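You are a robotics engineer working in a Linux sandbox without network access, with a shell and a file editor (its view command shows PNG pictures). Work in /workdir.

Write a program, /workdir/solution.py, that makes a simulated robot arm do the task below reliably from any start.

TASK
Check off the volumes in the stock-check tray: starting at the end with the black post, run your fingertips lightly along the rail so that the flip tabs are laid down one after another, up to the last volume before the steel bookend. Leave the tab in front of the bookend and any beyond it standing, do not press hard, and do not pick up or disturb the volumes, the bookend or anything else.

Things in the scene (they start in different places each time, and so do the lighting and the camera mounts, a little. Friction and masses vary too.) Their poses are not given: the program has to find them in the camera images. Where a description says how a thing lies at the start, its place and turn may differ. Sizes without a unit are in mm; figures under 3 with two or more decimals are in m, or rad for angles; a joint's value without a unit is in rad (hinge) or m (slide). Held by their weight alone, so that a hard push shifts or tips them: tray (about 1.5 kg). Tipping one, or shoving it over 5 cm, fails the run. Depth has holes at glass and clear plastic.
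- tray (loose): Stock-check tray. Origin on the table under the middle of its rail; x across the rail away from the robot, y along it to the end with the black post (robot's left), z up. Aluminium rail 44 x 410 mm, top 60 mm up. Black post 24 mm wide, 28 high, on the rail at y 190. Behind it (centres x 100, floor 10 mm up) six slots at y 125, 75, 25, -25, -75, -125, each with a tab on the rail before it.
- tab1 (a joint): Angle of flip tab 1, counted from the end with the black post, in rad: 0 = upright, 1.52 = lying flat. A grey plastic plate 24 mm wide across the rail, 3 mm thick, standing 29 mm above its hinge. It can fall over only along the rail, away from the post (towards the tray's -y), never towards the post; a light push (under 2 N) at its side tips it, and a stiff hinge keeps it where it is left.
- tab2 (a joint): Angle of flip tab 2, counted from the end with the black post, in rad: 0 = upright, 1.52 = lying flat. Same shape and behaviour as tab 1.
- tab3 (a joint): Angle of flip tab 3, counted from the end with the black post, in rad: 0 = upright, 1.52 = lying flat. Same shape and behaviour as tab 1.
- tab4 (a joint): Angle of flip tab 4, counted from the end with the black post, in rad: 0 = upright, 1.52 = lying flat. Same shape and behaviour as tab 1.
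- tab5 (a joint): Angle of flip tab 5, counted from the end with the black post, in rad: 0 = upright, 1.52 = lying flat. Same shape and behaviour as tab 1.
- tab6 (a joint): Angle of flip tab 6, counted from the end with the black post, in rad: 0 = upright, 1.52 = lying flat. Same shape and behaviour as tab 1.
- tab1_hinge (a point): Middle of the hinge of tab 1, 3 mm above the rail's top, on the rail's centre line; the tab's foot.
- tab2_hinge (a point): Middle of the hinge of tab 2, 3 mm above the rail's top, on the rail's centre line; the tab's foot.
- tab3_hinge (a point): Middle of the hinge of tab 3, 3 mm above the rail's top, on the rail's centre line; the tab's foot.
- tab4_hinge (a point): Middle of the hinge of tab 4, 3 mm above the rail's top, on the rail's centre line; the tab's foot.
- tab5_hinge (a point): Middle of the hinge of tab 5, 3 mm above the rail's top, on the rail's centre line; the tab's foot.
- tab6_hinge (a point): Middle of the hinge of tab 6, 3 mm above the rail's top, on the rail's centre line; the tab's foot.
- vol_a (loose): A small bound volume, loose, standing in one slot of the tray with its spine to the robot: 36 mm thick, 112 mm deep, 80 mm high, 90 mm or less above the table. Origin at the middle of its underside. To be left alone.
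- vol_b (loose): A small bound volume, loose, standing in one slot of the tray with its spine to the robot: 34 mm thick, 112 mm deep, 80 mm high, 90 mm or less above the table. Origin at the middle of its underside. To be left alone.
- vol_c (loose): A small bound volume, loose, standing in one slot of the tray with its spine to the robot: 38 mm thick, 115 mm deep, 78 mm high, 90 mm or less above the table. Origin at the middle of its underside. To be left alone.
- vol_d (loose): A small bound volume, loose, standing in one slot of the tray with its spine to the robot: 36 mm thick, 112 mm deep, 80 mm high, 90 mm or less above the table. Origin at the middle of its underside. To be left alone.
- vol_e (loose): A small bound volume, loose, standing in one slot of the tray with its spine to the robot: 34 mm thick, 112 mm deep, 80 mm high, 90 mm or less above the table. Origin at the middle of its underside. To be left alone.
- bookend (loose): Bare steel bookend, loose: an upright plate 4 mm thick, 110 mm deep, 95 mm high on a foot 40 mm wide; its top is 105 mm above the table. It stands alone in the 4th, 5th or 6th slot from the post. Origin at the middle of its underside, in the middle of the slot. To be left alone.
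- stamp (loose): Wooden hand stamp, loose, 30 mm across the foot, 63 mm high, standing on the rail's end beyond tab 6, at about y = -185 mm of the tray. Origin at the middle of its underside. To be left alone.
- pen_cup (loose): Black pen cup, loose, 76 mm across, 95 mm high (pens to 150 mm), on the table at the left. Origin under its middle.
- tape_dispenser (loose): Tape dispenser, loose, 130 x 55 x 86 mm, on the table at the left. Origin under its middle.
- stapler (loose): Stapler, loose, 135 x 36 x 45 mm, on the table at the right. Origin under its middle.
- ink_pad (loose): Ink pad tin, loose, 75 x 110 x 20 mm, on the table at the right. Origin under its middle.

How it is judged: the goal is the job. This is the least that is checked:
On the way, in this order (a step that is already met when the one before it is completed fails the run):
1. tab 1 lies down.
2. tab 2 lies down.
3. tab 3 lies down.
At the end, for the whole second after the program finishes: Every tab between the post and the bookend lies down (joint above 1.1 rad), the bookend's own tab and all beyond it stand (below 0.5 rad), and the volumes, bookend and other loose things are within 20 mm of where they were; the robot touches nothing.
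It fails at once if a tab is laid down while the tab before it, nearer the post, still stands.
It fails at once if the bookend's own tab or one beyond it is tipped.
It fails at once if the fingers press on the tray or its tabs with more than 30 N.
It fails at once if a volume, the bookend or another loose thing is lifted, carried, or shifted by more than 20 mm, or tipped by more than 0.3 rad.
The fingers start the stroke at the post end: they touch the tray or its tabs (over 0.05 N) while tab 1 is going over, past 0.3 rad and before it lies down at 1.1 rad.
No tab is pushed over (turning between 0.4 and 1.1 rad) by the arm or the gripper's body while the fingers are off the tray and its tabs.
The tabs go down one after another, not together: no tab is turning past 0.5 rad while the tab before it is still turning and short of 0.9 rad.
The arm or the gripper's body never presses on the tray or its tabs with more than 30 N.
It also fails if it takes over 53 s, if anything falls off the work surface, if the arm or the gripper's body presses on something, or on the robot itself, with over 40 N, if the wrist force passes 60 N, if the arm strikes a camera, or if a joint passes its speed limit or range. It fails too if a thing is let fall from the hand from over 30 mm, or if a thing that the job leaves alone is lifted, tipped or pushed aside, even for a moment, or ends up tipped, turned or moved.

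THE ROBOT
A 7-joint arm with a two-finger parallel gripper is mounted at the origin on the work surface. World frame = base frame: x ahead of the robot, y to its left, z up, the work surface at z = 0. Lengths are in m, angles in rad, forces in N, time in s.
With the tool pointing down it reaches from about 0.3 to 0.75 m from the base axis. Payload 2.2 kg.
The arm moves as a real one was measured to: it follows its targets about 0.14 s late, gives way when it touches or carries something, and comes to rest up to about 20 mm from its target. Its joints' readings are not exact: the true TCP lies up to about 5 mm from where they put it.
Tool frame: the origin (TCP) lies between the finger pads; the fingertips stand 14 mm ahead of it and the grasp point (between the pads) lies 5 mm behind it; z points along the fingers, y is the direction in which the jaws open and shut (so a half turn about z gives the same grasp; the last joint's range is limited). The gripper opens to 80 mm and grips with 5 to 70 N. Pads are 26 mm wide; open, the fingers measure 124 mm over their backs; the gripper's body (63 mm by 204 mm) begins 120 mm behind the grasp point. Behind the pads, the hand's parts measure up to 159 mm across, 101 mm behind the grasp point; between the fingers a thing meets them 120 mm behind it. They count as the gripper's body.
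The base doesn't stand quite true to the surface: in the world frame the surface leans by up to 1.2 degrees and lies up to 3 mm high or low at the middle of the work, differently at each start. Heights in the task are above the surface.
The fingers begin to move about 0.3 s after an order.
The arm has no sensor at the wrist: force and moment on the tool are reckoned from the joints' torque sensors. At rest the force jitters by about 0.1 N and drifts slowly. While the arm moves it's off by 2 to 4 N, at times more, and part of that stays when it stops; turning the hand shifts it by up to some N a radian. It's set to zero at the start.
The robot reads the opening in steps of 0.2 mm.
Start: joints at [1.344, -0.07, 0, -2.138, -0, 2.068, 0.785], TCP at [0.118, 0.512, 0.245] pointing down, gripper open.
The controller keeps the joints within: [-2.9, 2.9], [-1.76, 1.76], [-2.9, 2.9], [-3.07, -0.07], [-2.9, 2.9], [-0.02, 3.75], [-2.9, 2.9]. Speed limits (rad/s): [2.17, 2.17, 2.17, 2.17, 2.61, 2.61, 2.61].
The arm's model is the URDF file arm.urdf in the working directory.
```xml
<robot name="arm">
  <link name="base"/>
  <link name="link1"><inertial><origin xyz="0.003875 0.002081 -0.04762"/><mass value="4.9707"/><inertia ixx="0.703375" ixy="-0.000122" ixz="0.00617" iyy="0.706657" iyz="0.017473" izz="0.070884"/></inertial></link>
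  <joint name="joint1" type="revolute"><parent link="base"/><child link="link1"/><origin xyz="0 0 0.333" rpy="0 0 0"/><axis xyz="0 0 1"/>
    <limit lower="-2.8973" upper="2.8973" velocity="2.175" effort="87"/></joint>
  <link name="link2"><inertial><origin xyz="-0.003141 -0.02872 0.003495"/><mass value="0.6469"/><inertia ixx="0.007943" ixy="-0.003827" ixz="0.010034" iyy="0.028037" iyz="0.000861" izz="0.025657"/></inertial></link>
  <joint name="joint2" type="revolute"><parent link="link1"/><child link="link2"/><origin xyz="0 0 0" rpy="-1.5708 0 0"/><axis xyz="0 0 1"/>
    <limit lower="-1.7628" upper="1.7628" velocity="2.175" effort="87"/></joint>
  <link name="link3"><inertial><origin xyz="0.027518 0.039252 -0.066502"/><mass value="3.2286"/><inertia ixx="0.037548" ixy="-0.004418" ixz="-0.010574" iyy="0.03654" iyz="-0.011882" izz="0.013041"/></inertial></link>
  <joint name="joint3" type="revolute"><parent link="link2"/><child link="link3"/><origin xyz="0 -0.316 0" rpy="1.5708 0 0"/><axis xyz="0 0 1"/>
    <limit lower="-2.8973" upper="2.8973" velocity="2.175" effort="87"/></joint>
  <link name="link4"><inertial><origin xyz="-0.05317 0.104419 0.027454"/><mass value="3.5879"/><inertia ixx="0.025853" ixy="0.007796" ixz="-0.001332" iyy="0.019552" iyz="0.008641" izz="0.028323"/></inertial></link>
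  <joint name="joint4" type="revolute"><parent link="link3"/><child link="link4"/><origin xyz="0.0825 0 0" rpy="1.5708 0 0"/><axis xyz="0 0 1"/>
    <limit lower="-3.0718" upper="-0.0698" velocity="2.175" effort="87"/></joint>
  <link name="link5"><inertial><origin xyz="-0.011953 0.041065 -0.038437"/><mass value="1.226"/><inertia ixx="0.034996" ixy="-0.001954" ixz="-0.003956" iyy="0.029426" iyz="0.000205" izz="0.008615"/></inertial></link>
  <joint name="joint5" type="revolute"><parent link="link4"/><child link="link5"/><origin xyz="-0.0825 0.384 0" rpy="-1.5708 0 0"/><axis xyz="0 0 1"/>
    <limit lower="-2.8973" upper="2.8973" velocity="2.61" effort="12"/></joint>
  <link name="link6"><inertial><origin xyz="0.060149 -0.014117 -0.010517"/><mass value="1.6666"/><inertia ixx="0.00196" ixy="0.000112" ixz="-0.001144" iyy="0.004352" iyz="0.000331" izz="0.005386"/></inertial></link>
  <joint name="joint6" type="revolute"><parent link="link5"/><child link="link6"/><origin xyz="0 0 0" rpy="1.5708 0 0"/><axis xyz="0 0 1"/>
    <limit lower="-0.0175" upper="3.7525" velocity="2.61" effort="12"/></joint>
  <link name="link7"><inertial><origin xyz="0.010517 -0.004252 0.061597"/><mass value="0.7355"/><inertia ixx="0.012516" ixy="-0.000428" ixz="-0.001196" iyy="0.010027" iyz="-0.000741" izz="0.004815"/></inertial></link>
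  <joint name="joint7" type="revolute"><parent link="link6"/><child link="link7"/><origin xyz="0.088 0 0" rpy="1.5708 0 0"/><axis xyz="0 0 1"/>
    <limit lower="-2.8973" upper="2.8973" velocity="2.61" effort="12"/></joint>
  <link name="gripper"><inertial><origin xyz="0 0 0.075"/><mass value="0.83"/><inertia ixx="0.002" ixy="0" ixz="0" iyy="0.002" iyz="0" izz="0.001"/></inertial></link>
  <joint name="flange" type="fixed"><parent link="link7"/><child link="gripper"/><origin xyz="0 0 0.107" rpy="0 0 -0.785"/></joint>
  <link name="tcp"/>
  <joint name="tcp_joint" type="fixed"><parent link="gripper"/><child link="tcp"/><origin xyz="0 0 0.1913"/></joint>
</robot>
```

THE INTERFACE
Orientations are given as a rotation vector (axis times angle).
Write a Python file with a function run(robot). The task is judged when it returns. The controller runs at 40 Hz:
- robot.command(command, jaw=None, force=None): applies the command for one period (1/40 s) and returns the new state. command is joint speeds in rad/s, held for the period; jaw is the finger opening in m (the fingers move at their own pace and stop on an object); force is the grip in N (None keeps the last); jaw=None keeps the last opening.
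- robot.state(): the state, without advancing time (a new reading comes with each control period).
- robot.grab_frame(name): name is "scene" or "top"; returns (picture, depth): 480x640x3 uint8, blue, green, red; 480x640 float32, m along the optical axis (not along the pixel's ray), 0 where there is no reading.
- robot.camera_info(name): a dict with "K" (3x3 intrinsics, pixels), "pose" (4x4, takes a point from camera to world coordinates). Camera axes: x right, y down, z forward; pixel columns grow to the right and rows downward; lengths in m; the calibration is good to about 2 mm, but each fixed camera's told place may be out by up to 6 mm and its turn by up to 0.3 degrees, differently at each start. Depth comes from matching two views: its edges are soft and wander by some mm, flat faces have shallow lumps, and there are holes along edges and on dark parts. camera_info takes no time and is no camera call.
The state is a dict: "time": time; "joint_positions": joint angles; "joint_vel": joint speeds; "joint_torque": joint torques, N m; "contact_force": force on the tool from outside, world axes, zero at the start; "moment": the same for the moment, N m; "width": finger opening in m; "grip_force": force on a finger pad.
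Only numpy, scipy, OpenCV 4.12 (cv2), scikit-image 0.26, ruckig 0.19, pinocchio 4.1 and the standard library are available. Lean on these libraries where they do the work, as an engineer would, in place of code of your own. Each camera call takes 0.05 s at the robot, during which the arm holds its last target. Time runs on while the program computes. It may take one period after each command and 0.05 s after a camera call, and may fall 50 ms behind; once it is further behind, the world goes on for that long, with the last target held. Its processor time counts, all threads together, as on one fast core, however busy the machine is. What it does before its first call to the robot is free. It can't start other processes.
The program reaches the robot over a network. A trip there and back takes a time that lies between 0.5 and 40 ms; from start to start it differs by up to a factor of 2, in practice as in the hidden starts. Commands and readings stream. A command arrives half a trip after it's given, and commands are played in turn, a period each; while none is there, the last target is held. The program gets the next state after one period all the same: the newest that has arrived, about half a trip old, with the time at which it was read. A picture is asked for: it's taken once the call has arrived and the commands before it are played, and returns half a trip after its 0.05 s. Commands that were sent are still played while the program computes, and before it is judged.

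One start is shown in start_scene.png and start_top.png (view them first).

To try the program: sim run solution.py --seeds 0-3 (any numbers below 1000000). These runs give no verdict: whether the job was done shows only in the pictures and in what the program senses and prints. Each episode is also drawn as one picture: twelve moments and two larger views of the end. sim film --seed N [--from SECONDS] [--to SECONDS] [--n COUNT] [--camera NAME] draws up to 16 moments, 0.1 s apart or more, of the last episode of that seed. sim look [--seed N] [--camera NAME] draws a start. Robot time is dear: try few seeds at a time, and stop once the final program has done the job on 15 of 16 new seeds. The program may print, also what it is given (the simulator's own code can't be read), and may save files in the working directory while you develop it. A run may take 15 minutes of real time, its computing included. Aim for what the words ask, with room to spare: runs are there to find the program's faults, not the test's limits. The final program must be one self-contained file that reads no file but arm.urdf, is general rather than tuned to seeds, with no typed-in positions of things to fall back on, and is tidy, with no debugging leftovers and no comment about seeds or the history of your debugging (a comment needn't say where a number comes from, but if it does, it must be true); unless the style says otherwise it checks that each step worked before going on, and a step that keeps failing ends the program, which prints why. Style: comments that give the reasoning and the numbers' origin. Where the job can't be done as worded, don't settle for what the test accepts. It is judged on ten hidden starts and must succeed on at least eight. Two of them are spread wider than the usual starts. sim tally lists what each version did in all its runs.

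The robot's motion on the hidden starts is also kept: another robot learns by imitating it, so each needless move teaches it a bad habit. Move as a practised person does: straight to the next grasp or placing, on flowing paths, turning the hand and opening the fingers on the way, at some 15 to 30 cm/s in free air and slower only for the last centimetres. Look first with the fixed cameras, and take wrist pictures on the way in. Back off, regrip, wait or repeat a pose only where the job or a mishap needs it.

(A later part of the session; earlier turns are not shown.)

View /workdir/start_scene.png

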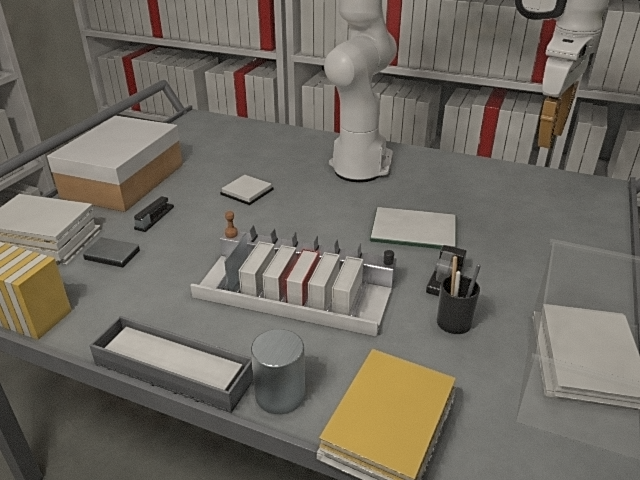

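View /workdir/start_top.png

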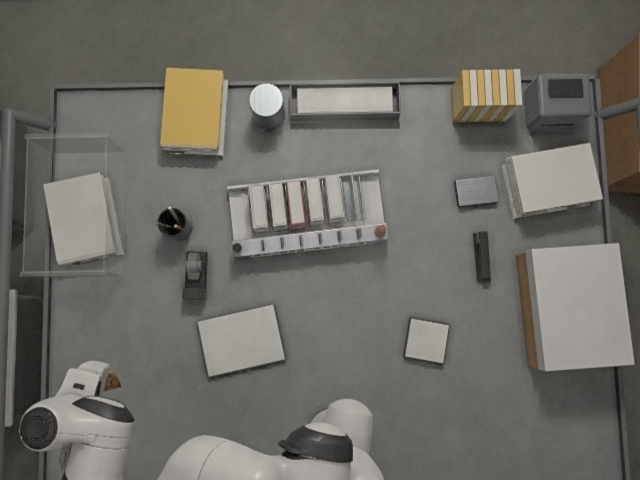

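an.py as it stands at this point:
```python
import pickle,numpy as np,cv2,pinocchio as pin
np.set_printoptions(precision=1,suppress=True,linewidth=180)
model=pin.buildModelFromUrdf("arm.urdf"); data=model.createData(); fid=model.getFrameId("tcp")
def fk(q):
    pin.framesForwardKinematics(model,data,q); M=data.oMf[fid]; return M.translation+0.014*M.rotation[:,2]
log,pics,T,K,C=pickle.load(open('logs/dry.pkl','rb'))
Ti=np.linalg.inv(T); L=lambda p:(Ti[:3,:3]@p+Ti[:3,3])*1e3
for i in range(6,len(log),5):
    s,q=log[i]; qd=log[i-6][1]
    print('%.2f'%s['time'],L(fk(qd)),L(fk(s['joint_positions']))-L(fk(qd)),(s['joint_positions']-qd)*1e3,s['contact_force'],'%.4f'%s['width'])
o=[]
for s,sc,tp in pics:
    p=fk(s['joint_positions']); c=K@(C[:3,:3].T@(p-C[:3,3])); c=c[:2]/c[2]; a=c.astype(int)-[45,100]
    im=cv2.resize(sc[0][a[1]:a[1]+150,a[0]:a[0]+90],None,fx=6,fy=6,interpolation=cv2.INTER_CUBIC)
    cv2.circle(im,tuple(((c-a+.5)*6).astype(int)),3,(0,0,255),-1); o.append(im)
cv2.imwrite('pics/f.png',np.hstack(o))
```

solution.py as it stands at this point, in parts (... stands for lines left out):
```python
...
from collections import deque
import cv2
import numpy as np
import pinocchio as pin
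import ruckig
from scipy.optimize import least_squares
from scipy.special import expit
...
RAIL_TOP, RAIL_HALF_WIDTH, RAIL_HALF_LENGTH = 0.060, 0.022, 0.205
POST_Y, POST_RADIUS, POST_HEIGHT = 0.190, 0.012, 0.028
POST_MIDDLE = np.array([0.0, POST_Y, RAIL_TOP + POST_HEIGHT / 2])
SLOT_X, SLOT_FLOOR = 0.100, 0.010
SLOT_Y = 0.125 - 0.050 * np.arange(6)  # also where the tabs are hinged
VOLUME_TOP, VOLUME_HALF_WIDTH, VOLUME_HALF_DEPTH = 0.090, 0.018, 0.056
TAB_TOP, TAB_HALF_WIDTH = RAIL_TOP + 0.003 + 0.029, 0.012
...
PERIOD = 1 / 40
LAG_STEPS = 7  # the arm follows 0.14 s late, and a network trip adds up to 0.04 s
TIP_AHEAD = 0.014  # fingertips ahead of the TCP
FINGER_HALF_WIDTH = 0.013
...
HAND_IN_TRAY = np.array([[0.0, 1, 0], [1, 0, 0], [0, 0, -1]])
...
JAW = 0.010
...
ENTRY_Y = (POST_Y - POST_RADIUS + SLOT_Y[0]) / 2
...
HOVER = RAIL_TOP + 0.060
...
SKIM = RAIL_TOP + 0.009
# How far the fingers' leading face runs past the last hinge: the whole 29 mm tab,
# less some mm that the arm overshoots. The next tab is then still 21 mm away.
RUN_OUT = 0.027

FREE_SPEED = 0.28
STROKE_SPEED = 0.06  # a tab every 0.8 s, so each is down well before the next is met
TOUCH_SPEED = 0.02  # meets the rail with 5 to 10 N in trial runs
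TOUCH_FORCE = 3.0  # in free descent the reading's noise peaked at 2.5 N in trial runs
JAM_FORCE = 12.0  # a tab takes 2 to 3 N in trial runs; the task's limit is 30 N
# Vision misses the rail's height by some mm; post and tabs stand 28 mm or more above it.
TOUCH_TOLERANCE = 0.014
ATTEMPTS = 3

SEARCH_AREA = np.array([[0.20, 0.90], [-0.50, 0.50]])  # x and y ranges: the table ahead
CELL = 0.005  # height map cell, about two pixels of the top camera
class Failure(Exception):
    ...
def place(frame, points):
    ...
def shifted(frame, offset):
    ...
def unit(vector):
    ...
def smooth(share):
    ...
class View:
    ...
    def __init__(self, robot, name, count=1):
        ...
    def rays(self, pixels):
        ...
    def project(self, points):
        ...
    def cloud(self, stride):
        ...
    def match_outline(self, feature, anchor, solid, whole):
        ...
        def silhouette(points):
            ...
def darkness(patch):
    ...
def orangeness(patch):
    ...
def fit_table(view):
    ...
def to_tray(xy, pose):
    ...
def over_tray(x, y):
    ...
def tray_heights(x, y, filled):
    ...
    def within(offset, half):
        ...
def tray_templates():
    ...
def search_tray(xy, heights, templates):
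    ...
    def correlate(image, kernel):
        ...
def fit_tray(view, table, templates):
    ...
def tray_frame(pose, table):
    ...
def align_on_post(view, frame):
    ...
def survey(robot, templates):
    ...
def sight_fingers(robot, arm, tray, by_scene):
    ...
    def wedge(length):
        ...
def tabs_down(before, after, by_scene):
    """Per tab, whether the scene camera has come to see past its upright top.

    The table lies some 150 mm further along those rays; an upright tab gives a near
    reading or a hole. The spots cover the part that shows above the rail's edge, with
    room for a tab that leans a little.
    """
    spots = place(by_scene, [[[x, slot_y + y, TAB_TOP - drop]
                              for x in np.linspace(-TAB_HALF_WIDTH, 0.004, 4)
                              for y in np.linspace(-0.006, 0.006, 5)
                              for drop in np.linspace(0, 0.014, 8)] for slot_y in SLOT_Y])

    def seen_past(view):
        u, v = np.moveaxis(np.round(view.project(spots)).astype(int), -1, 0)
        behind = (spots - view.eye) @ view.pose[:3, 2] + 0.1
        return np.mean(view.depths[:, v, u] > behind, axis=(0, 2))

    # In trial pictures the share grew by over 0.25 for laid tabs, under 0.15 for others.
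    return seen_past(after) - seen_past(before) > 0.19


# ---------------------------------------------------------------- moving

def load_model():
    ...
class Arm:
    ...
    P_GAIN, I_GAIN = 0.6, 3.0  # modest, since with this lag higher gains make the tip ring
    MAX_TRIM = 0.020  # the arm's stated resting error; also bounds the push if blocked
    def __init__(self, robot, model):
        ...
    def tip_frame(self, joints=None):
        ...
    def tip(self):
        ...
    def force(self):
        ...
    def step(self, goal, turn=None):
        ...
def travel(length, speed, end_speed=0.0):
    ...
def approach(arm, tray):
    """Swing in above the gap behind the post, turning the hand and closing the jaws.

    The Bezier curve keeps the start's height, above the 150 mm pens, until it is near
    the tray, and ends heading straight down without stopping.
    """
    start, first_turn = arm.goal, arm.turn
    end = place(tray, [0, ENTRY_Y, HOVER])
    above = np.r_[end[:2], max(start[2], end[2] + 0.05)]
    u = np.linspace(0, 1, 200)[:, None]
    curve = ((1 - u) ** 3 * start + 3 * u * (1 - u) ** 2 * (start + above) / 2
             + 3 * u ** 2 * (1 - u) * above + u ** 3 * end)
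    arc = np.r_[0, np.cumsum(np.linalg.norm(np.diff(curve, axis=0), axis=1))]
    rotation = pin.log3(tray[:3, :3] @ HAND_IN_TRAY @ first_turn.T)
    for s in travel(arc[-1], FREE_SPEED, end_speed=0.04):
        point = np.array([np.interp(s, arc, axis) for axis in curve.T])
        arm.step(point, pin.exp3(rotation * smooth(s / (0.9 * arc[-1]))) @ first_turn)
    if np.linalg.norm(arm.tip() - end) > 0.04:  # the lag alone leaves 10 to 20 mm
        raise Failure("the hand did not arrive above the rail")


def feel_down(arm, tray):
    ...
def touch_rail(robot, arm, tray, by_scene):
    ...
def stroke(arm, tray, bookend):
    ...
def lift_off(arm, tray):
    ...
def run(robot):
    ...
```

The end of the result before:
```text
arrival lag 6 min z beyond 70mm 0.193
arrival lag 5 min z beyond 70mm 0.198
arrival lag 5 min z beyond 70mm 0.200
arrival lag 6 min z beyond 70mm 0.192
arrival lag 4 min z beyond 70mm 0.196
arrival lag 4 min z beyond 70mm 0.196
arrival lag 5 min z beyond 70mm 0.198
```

```bash
cd /workdir; sed -i 's/# the lag alone leaves 10 to 20 mm/# twice the stated resting error/' solution.py; sim run solution.py --seeds 204-215 | tee final.txt | grep -v drawn; sim tally | tail -3
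python3 - <<'E'
import re,cv2,numpy as np
fs=re.findall(r'seed (\d+) drawn, picture: (\S+)',open('final.txt').read()); ims=[]
for s,f in fs:
    im=cv2.imread(f)[675:,600:][160:340,150:420]; im=cv2.resize(im,None,fx=3,fy=3,interpolation=cv2.INTER_CUBIC); cv2.putText(im,s,(5,30),0,1,(0,255,255),2); ims.append(im)
for k in (0,1): cv2.imwrite('pics/e%d.png'%k,np.vstack([np.hstack(ims[6*k+i:6*k+i+2]) for i in (0,2,4)]))
E
```

View /workdir/pics/e0.png

View /workdir/pics/e1.png

```text
seed 204: ran (11.15 s, 0.16 s of it while the program computed)
  peaks (forces smoothed over 0.04 s; joint_speed as a share of its limit): {'wrist_N': 6.88, 'joint_speed': 0.25}
  printed:
    Done: tabs 1 to 4 lie down; the bookend is in slot 5.
seed 205: ran (11.56 s, 0.12 s of it while the program computed)
  peaks (forces smoothed over 0.04 s; joint_speed as a share of its limit): {'wrist_N': 7.31, 'joint_speed': 0.3}
  printed:
    Done: tabs 1 to 4 lie down; the bookend is in slot 5.
seed 206: ran (10.02 s, 0.12 s of it while the program computed)
  peaks (forces smoothed over 0.04 s; joint_speed as a share of its limit): {'wrist_N': 8.1, 'joint_speed': 0.28}
  printed:
    Done: tabs 1 to 3 lie down; the bookend is in slot 4.
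seed 207: ran (12.16 s, 0.14 s of it while the program computed)
  peaks (forces smoothed over 0.04 s; joint_speed as a share of its limit): {'wrist_N': 9.11, 'joint_speed': 0.3}
  printed:
    Done: tabs 1 to 5 lie down; the bookend is in slot 6.
seed 208: ran (12.32 s, 0.15 s of it while the program computed)
  peaks (forces smoothed over 0.04 s; joint_speed as a share of its limit): {'wrist_N': 12.02, 'joint_speed': 0.38}
  printed:
    Done: tabs 1 to 5 lie down; the bookend is in slot 6.
seed 209: ran (12.3 s, 0.14 s of it while the program computed)
  peaks (forces smoothed over 0.04 s; joint_speed as a share of its limit): {'wrist_N': 8.15, 'joint_speed': 0.27}
  printed:
    Done: tabs 1 to 5 lie down; the bookend is in slot 6.
seed 210: ran (10.8 s, 0.14 s of it while the program computed)
  peaks (forces smoothed over 0.04 s; joint_speed as a share of its limit): {'wrist_N': 6.24, 'joint_speed': 0.3}
  printed:
    Done: tabs 1 to 3 lie down; the bookend is in slot 4.
seed 211: ran (10.41 s, 0.14 s of it while the program computed)
  peaks (forces smoothed over 0.04 s; joint_speed as a share of its limit): {'wrist_N': 7.17, 'joint_speed': 0.32}
  printed:
    Done: tabs 1 to 3 lie down; the bookend is in slot 4.
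seed 212: ran (11.99 s, 0.13 s of it while the program computed)
  peaks (forces smoothed over 0.04 s; joint_speed as a share of its limit): {'wrist_N': 5.58, 'joint_speed': 0.34}
  printed:
    Stopped: tabs 1 to 5 should lie down, but the camera shows [1 2 4 5] down
seed 213: ran (11.32 s, 0.15 s of it while the program computed)
  peaks (forces smoothed over 0.04 s; joint_speed as a share of its limit): {'wrist_N': 5.35, 'joint_speed': 0.3}
  printed:
    Done: tabs 1 to 4 lie down; the bookend is in slot 5.
seed 214: ran (12.22 s, 0.14 s of it while the program computed)
  peaks (forces smoothed over 0.04 s; joint_speed as a share of its limit): {'wrist_N': 11.13, 'joint_speed': 0.34}
  printed:
    Done: tabs 1 to 5 lie down; the bookend is in slot 6.
seed 215: ran (11.45 s, 0.14 s of it while the program computed)
  peaks (forces smoothed over 0.04 s; joint_speed as a share of its limit): {'wrist_N': 7.5, 'joint_speed': 0.34}
  printed:
    Done: tabs 1 to 4 lie down; the bookend is in slot 5.
12 run
version 7, dbg.py: 8 runs, on seeds 100-107; peak wrist force 10 N, highest fall 0 mm, largest shift of a thing to be left alone 0 mm
version 8, dbg.py: 4 runs, on seeds 200-203; peak wrist force 9 N, highest fall 0 mm, largest shift of a thing to be left alone 0 mm
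version 9, solution.py as it stands: 12 runs, on seeds 204-215; peak wrist force 12 N, highest fall 0 mm, largest shift of a thing to be left alone 0 mm
```

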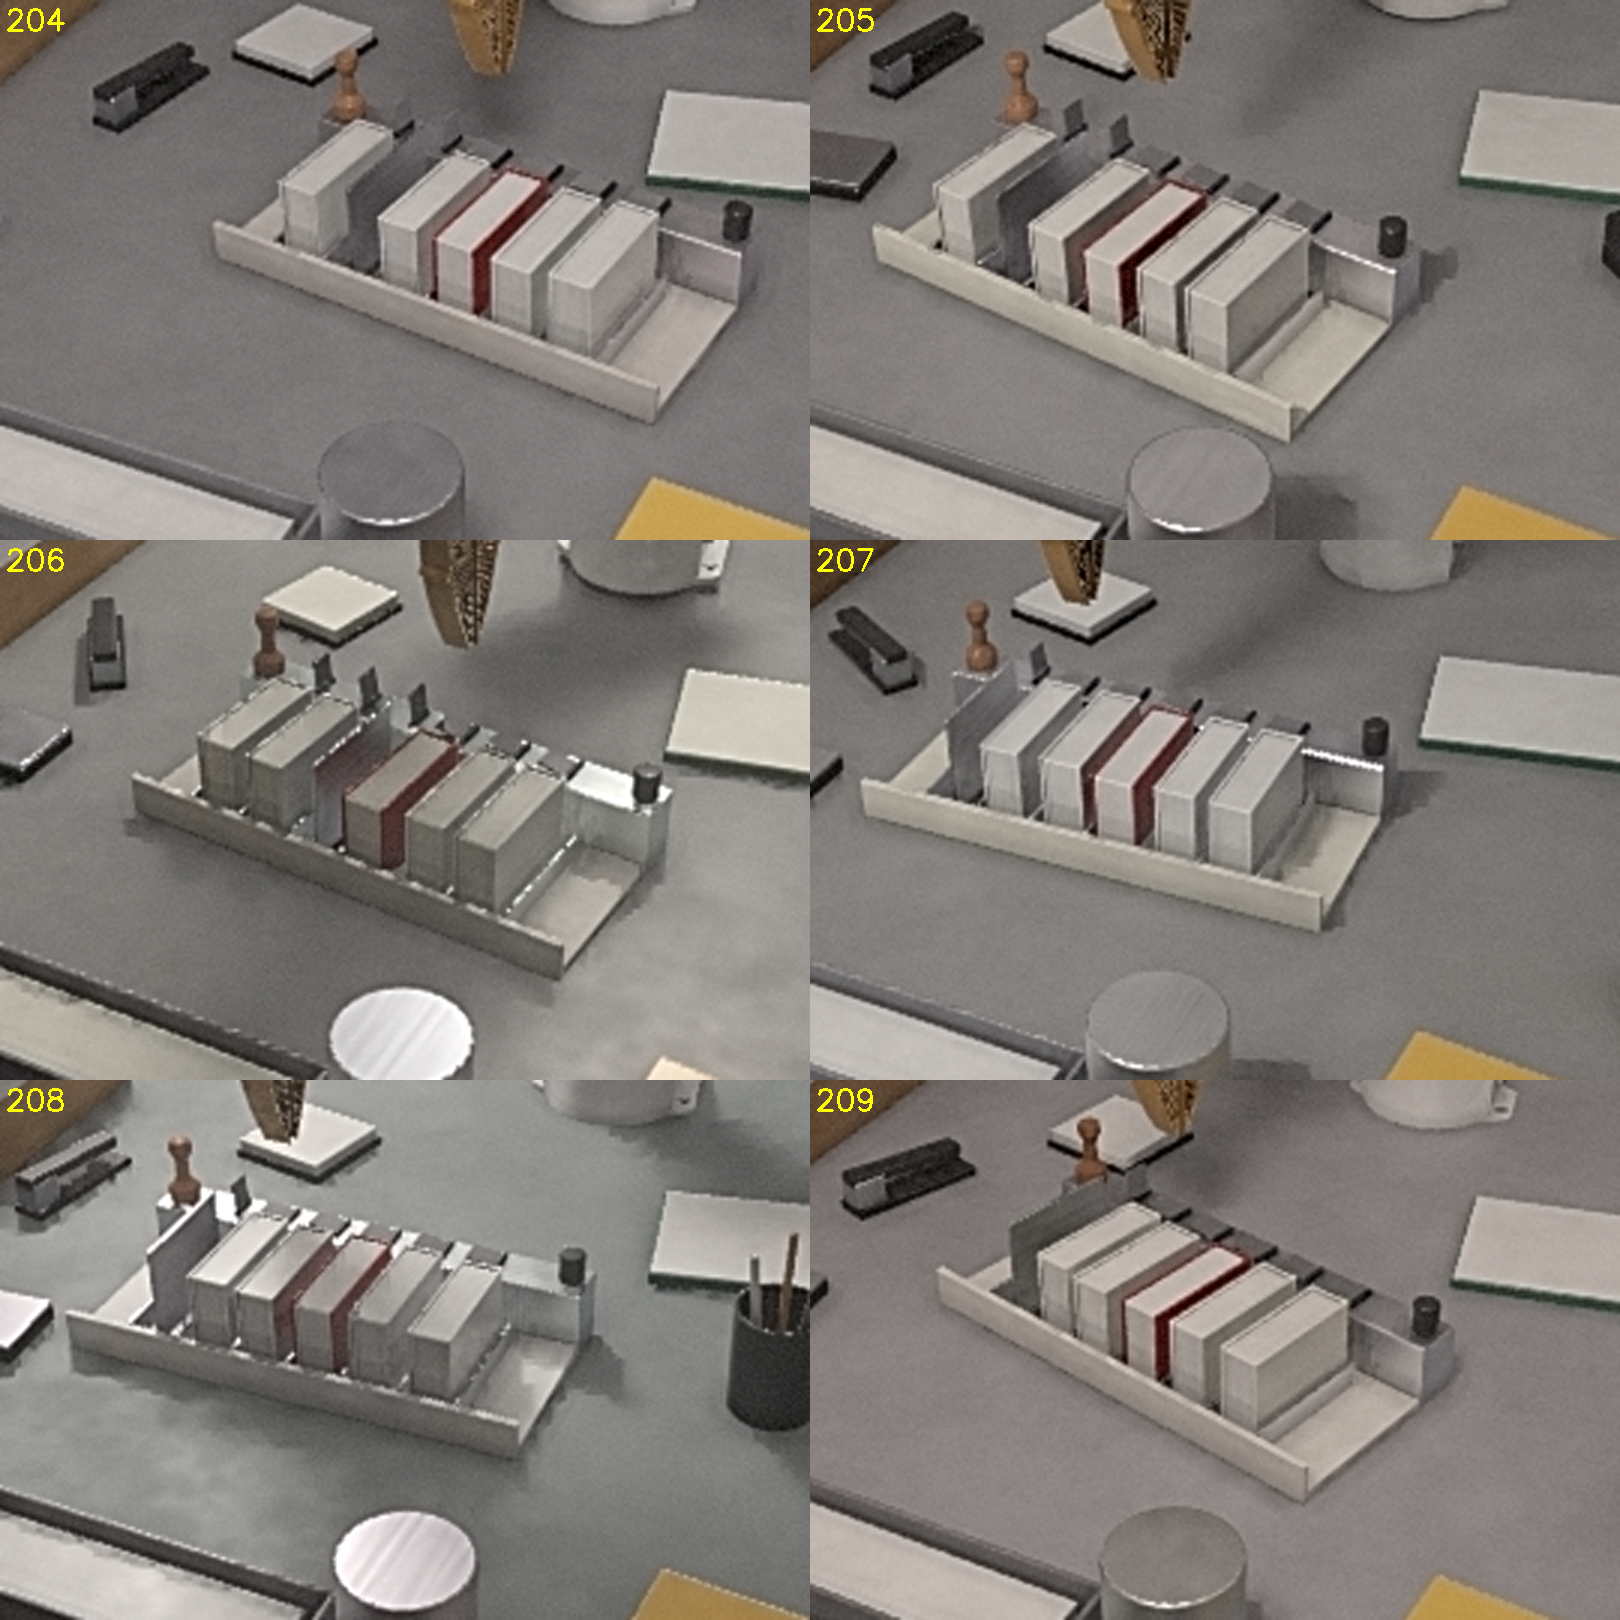

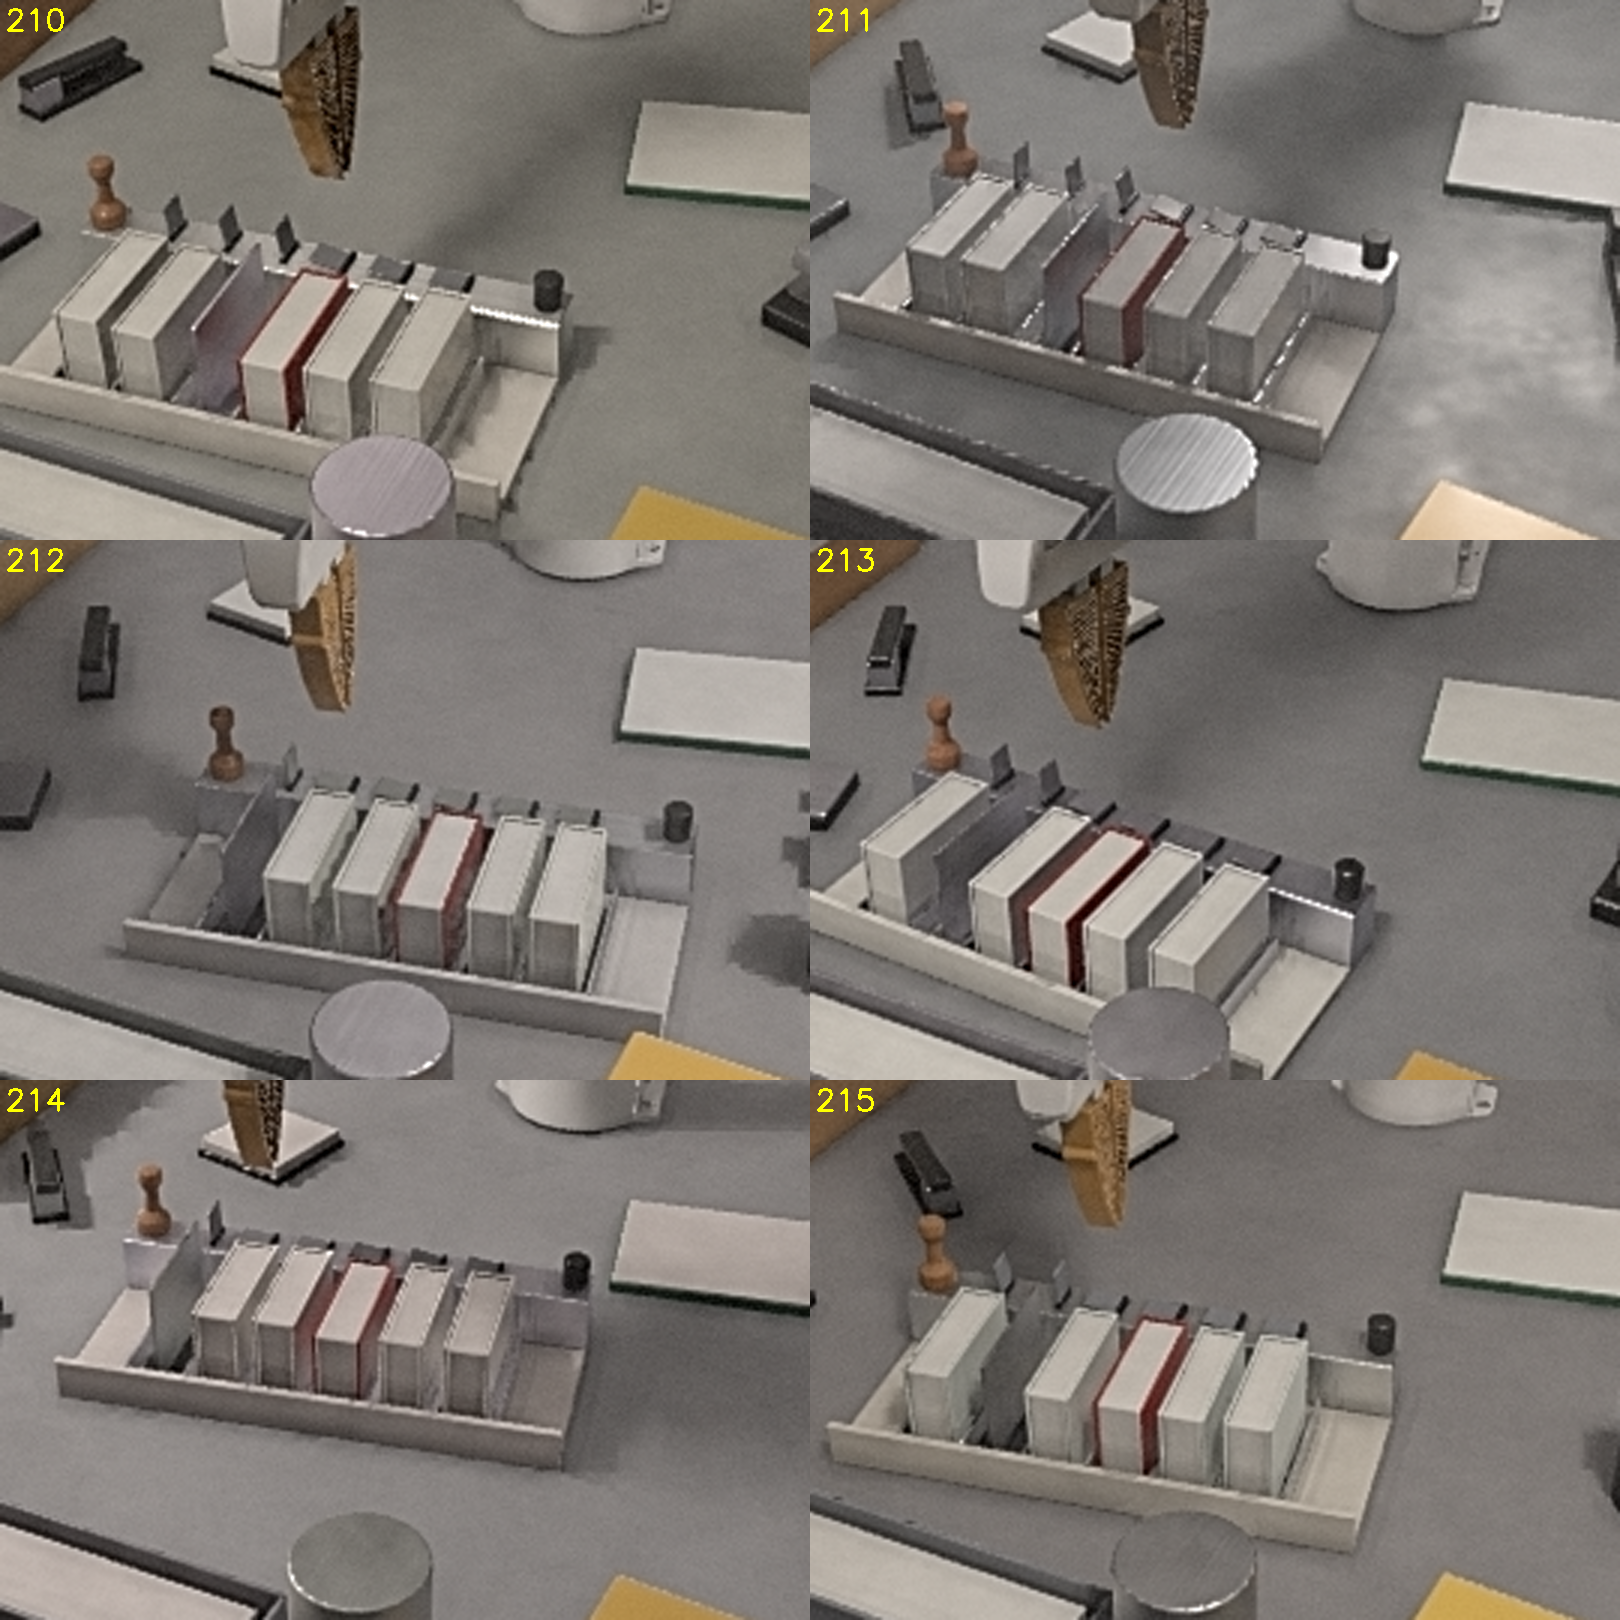

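```bash
cd /workdir; python3 - <<'E'
import re,cv2,numpy as np
fs=dict(re.findall(r'seed (\d+) drawn, picture: (\S+)',open('final.txt').read())); o=[]
for s,(y,x) in (('204',(180,250)),('209',(172,228)),('212',(215,220))):
    g=cv2.imread(fs[s],0)[675:,600:][y:y+55,x:x+140].astype(float); g=np.clip((g-np.median(g))*4+128,0,255).astype(np.uint8); o.append(cv2.resize(g,None,fx=7,fy=7,interpolation=cv2.INTER_CUBIC))
cv2.imwrite('pics/f.png',np.vstack(o))
E
cat solution.py dbg_tail.py > dbg.py; sim run dbg.py --seeds 208 | grep -v drawn; python3 plot.py 1
```

View /workdir/pics/f.png

View /workdir/pics/plot.png

```text
seed 208: ran (12.32 s, 0.18 s of it while the program computed)
  peaks (forces smoothed over 0.04 s; joint_speed as a share of its limit): {'wrist_N': 11.74, 'joint_speed': 0.38}
  printed:
    contrast 0.58; contrast 0.66; touch -0.5
    Done: tabs 1 to 5 lie down; the bookend is in slot 6.
    logs/1799220241224413458.pkl
1 run
['logs/1799220241224413458.pkl']
```

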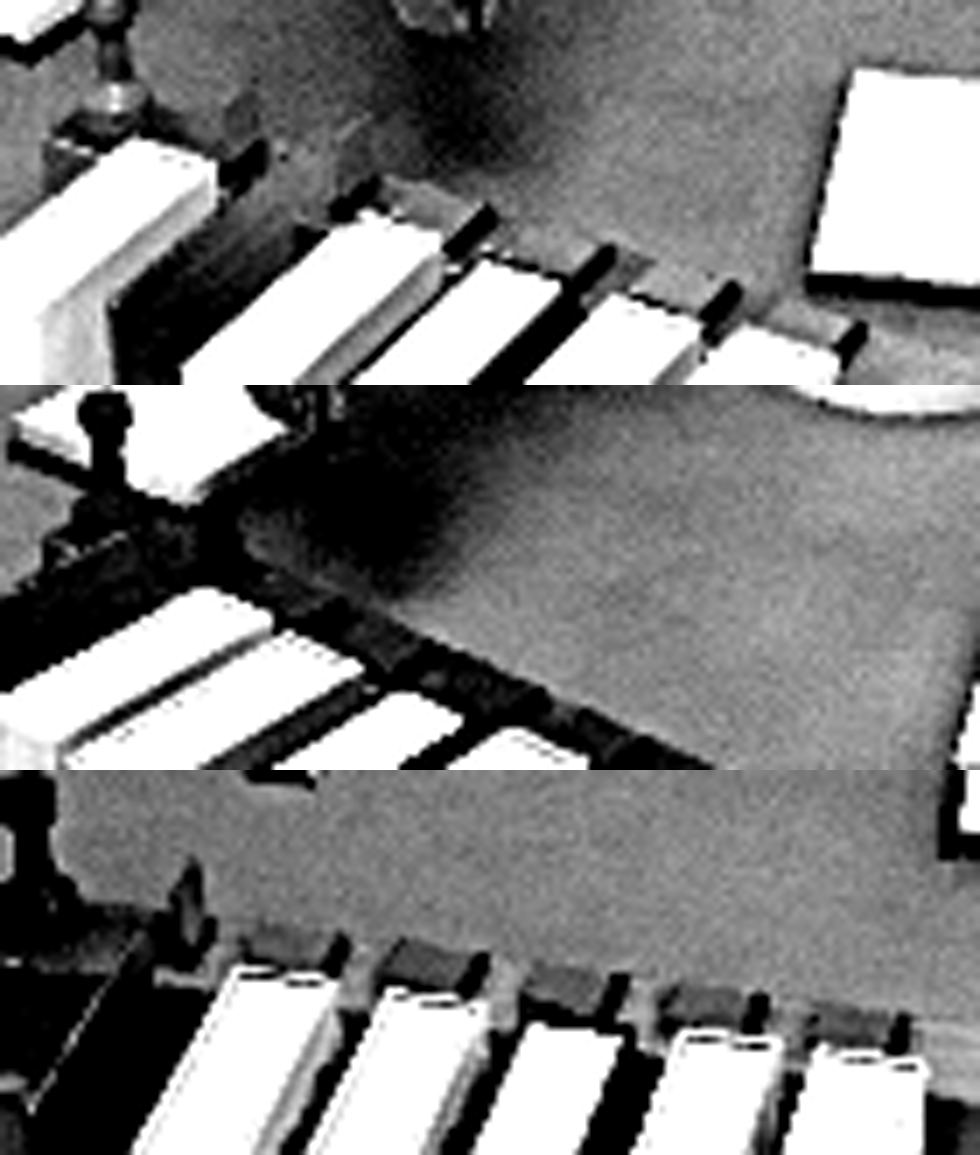

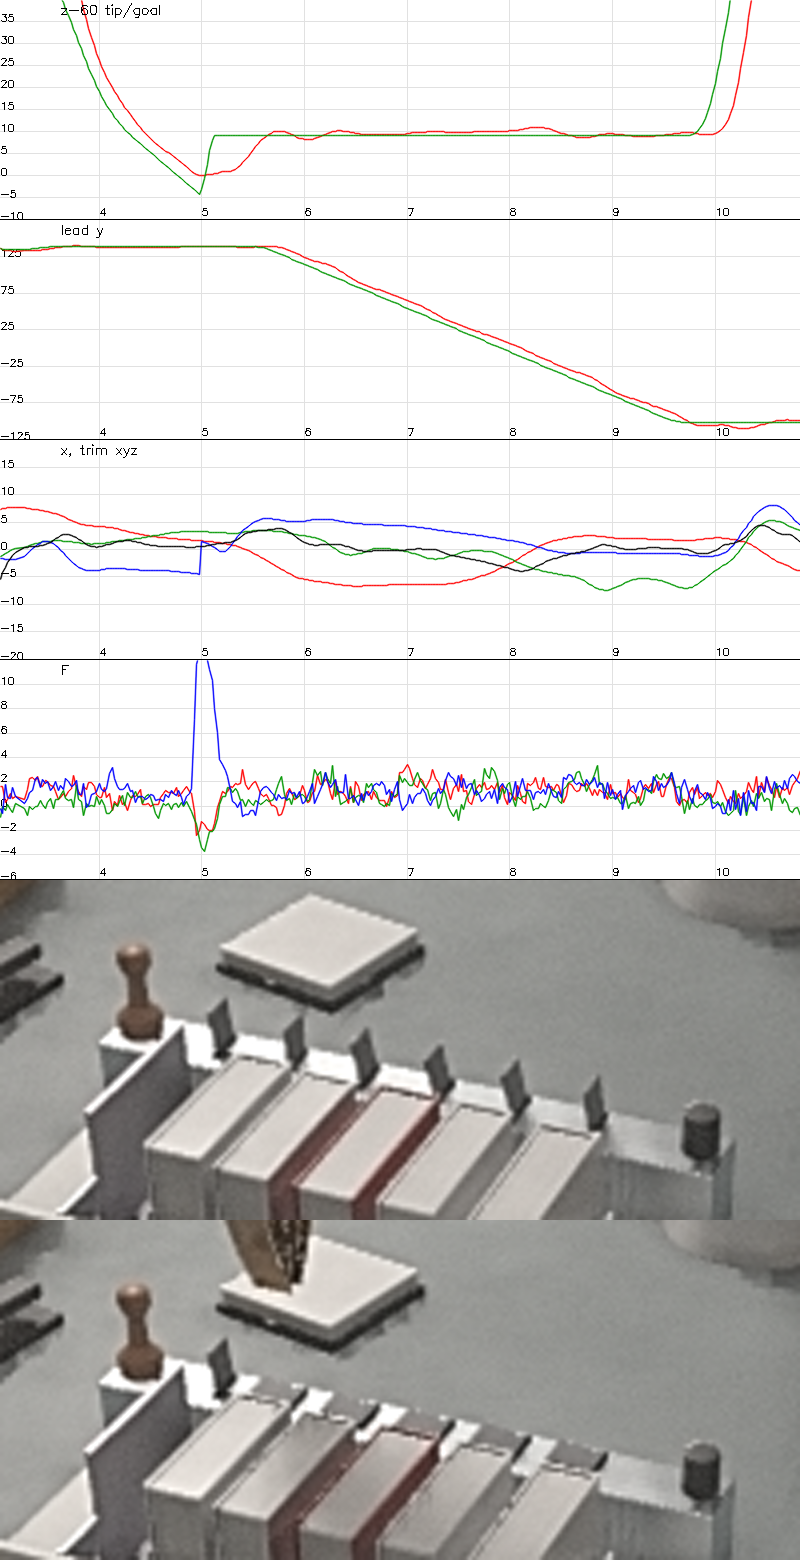

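```bash
cd /workdir; cp solution.py /tmp/before.py; python3 - <<'E'
import ast
s=open('solution.py').read()
s=s.replace("with 5 to 10 N in","with 5 to 12 N in")
s=s.replace("    # In trial pictures the share grew by over 0.25 for laid tabs, under 0.15 for others.\n","    # In trial pictures the share mostly grew by over 0.25 for laid tabs and under 0.15\n    # for the others. A tab seen edge-on barely shows in depth and can be misjudged.\n")
open('solution.py','w').write(s)
print(ast.dump(ast.parse(s))==ast.dump(ast.parse(open('/tmp/before.py').read())))
E
mkdir -p /tmp/scratch; mv data logs old final.txt $(ls *.py | grep -v '^solution.py$') /tmp/scratch/; rm -rf __pycache__; ls; sim tally
```

```text
True
arm.urdf
pics
solution.py
start_scene.png
start_top.png
version 1, grab.py: 8 runs, on seeds 0-7; peak wrist force 0 N, highest fall 0 mm, largest shift of a thing to be left alone 0 mm
version 2, dry.py: 1 runs, on seeds 1; peak wrist force 1 N, highest fall 0 mm, largest shift of a thing to be left alone 0 mm
version 3, dbg.py: 2 runs, on seeds 0-1; peak wrist force 7 N, highest fall 0 mm, largest shift of a thing to be left alone 0 mm
version 4, dbg.py: 2 runs, on seeds 5-6; peak wrist force 5 N, highest fall 0 mm, largest shift of a thing to be left alone 0 mm
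version 5, dbg.py: 2 runs, on seeds 2-3; peak wrist force 6 N, highest fall 0 mm, largest shift of a thing to be left alone 0 mm
version 6, dbg.py: 4 runs, on seeds 10-13; peak wrist force 6 N, highest fall 0 mm, largest shift of a thing to be left alone 0 mm
version 7, dbg.py: 8 runs, on seeds 100-107; peak wrist force 10 N, highest fall 0 mm, largest shift of a thing to be left alone 0 mm
version 8, dbg.py: 4 runs, on seeds 200-203; peak wrist force 9 N, highest fall 0 mm, largest shift of a thing to be left alone 0 mm
version 9, solution.py: 12 runs, on seeds 204-215; peak wrist force 12 N, highest fall 0 mm, largest shift of a thing to be left alone 0 mm
version 10, dbg.py: 1 runs, on seeds 208; peak wrist force 12 N, highest fall 0 mm, largest shift of a thing to be left alone 0 mm
The program as it stands hasn't run.
```

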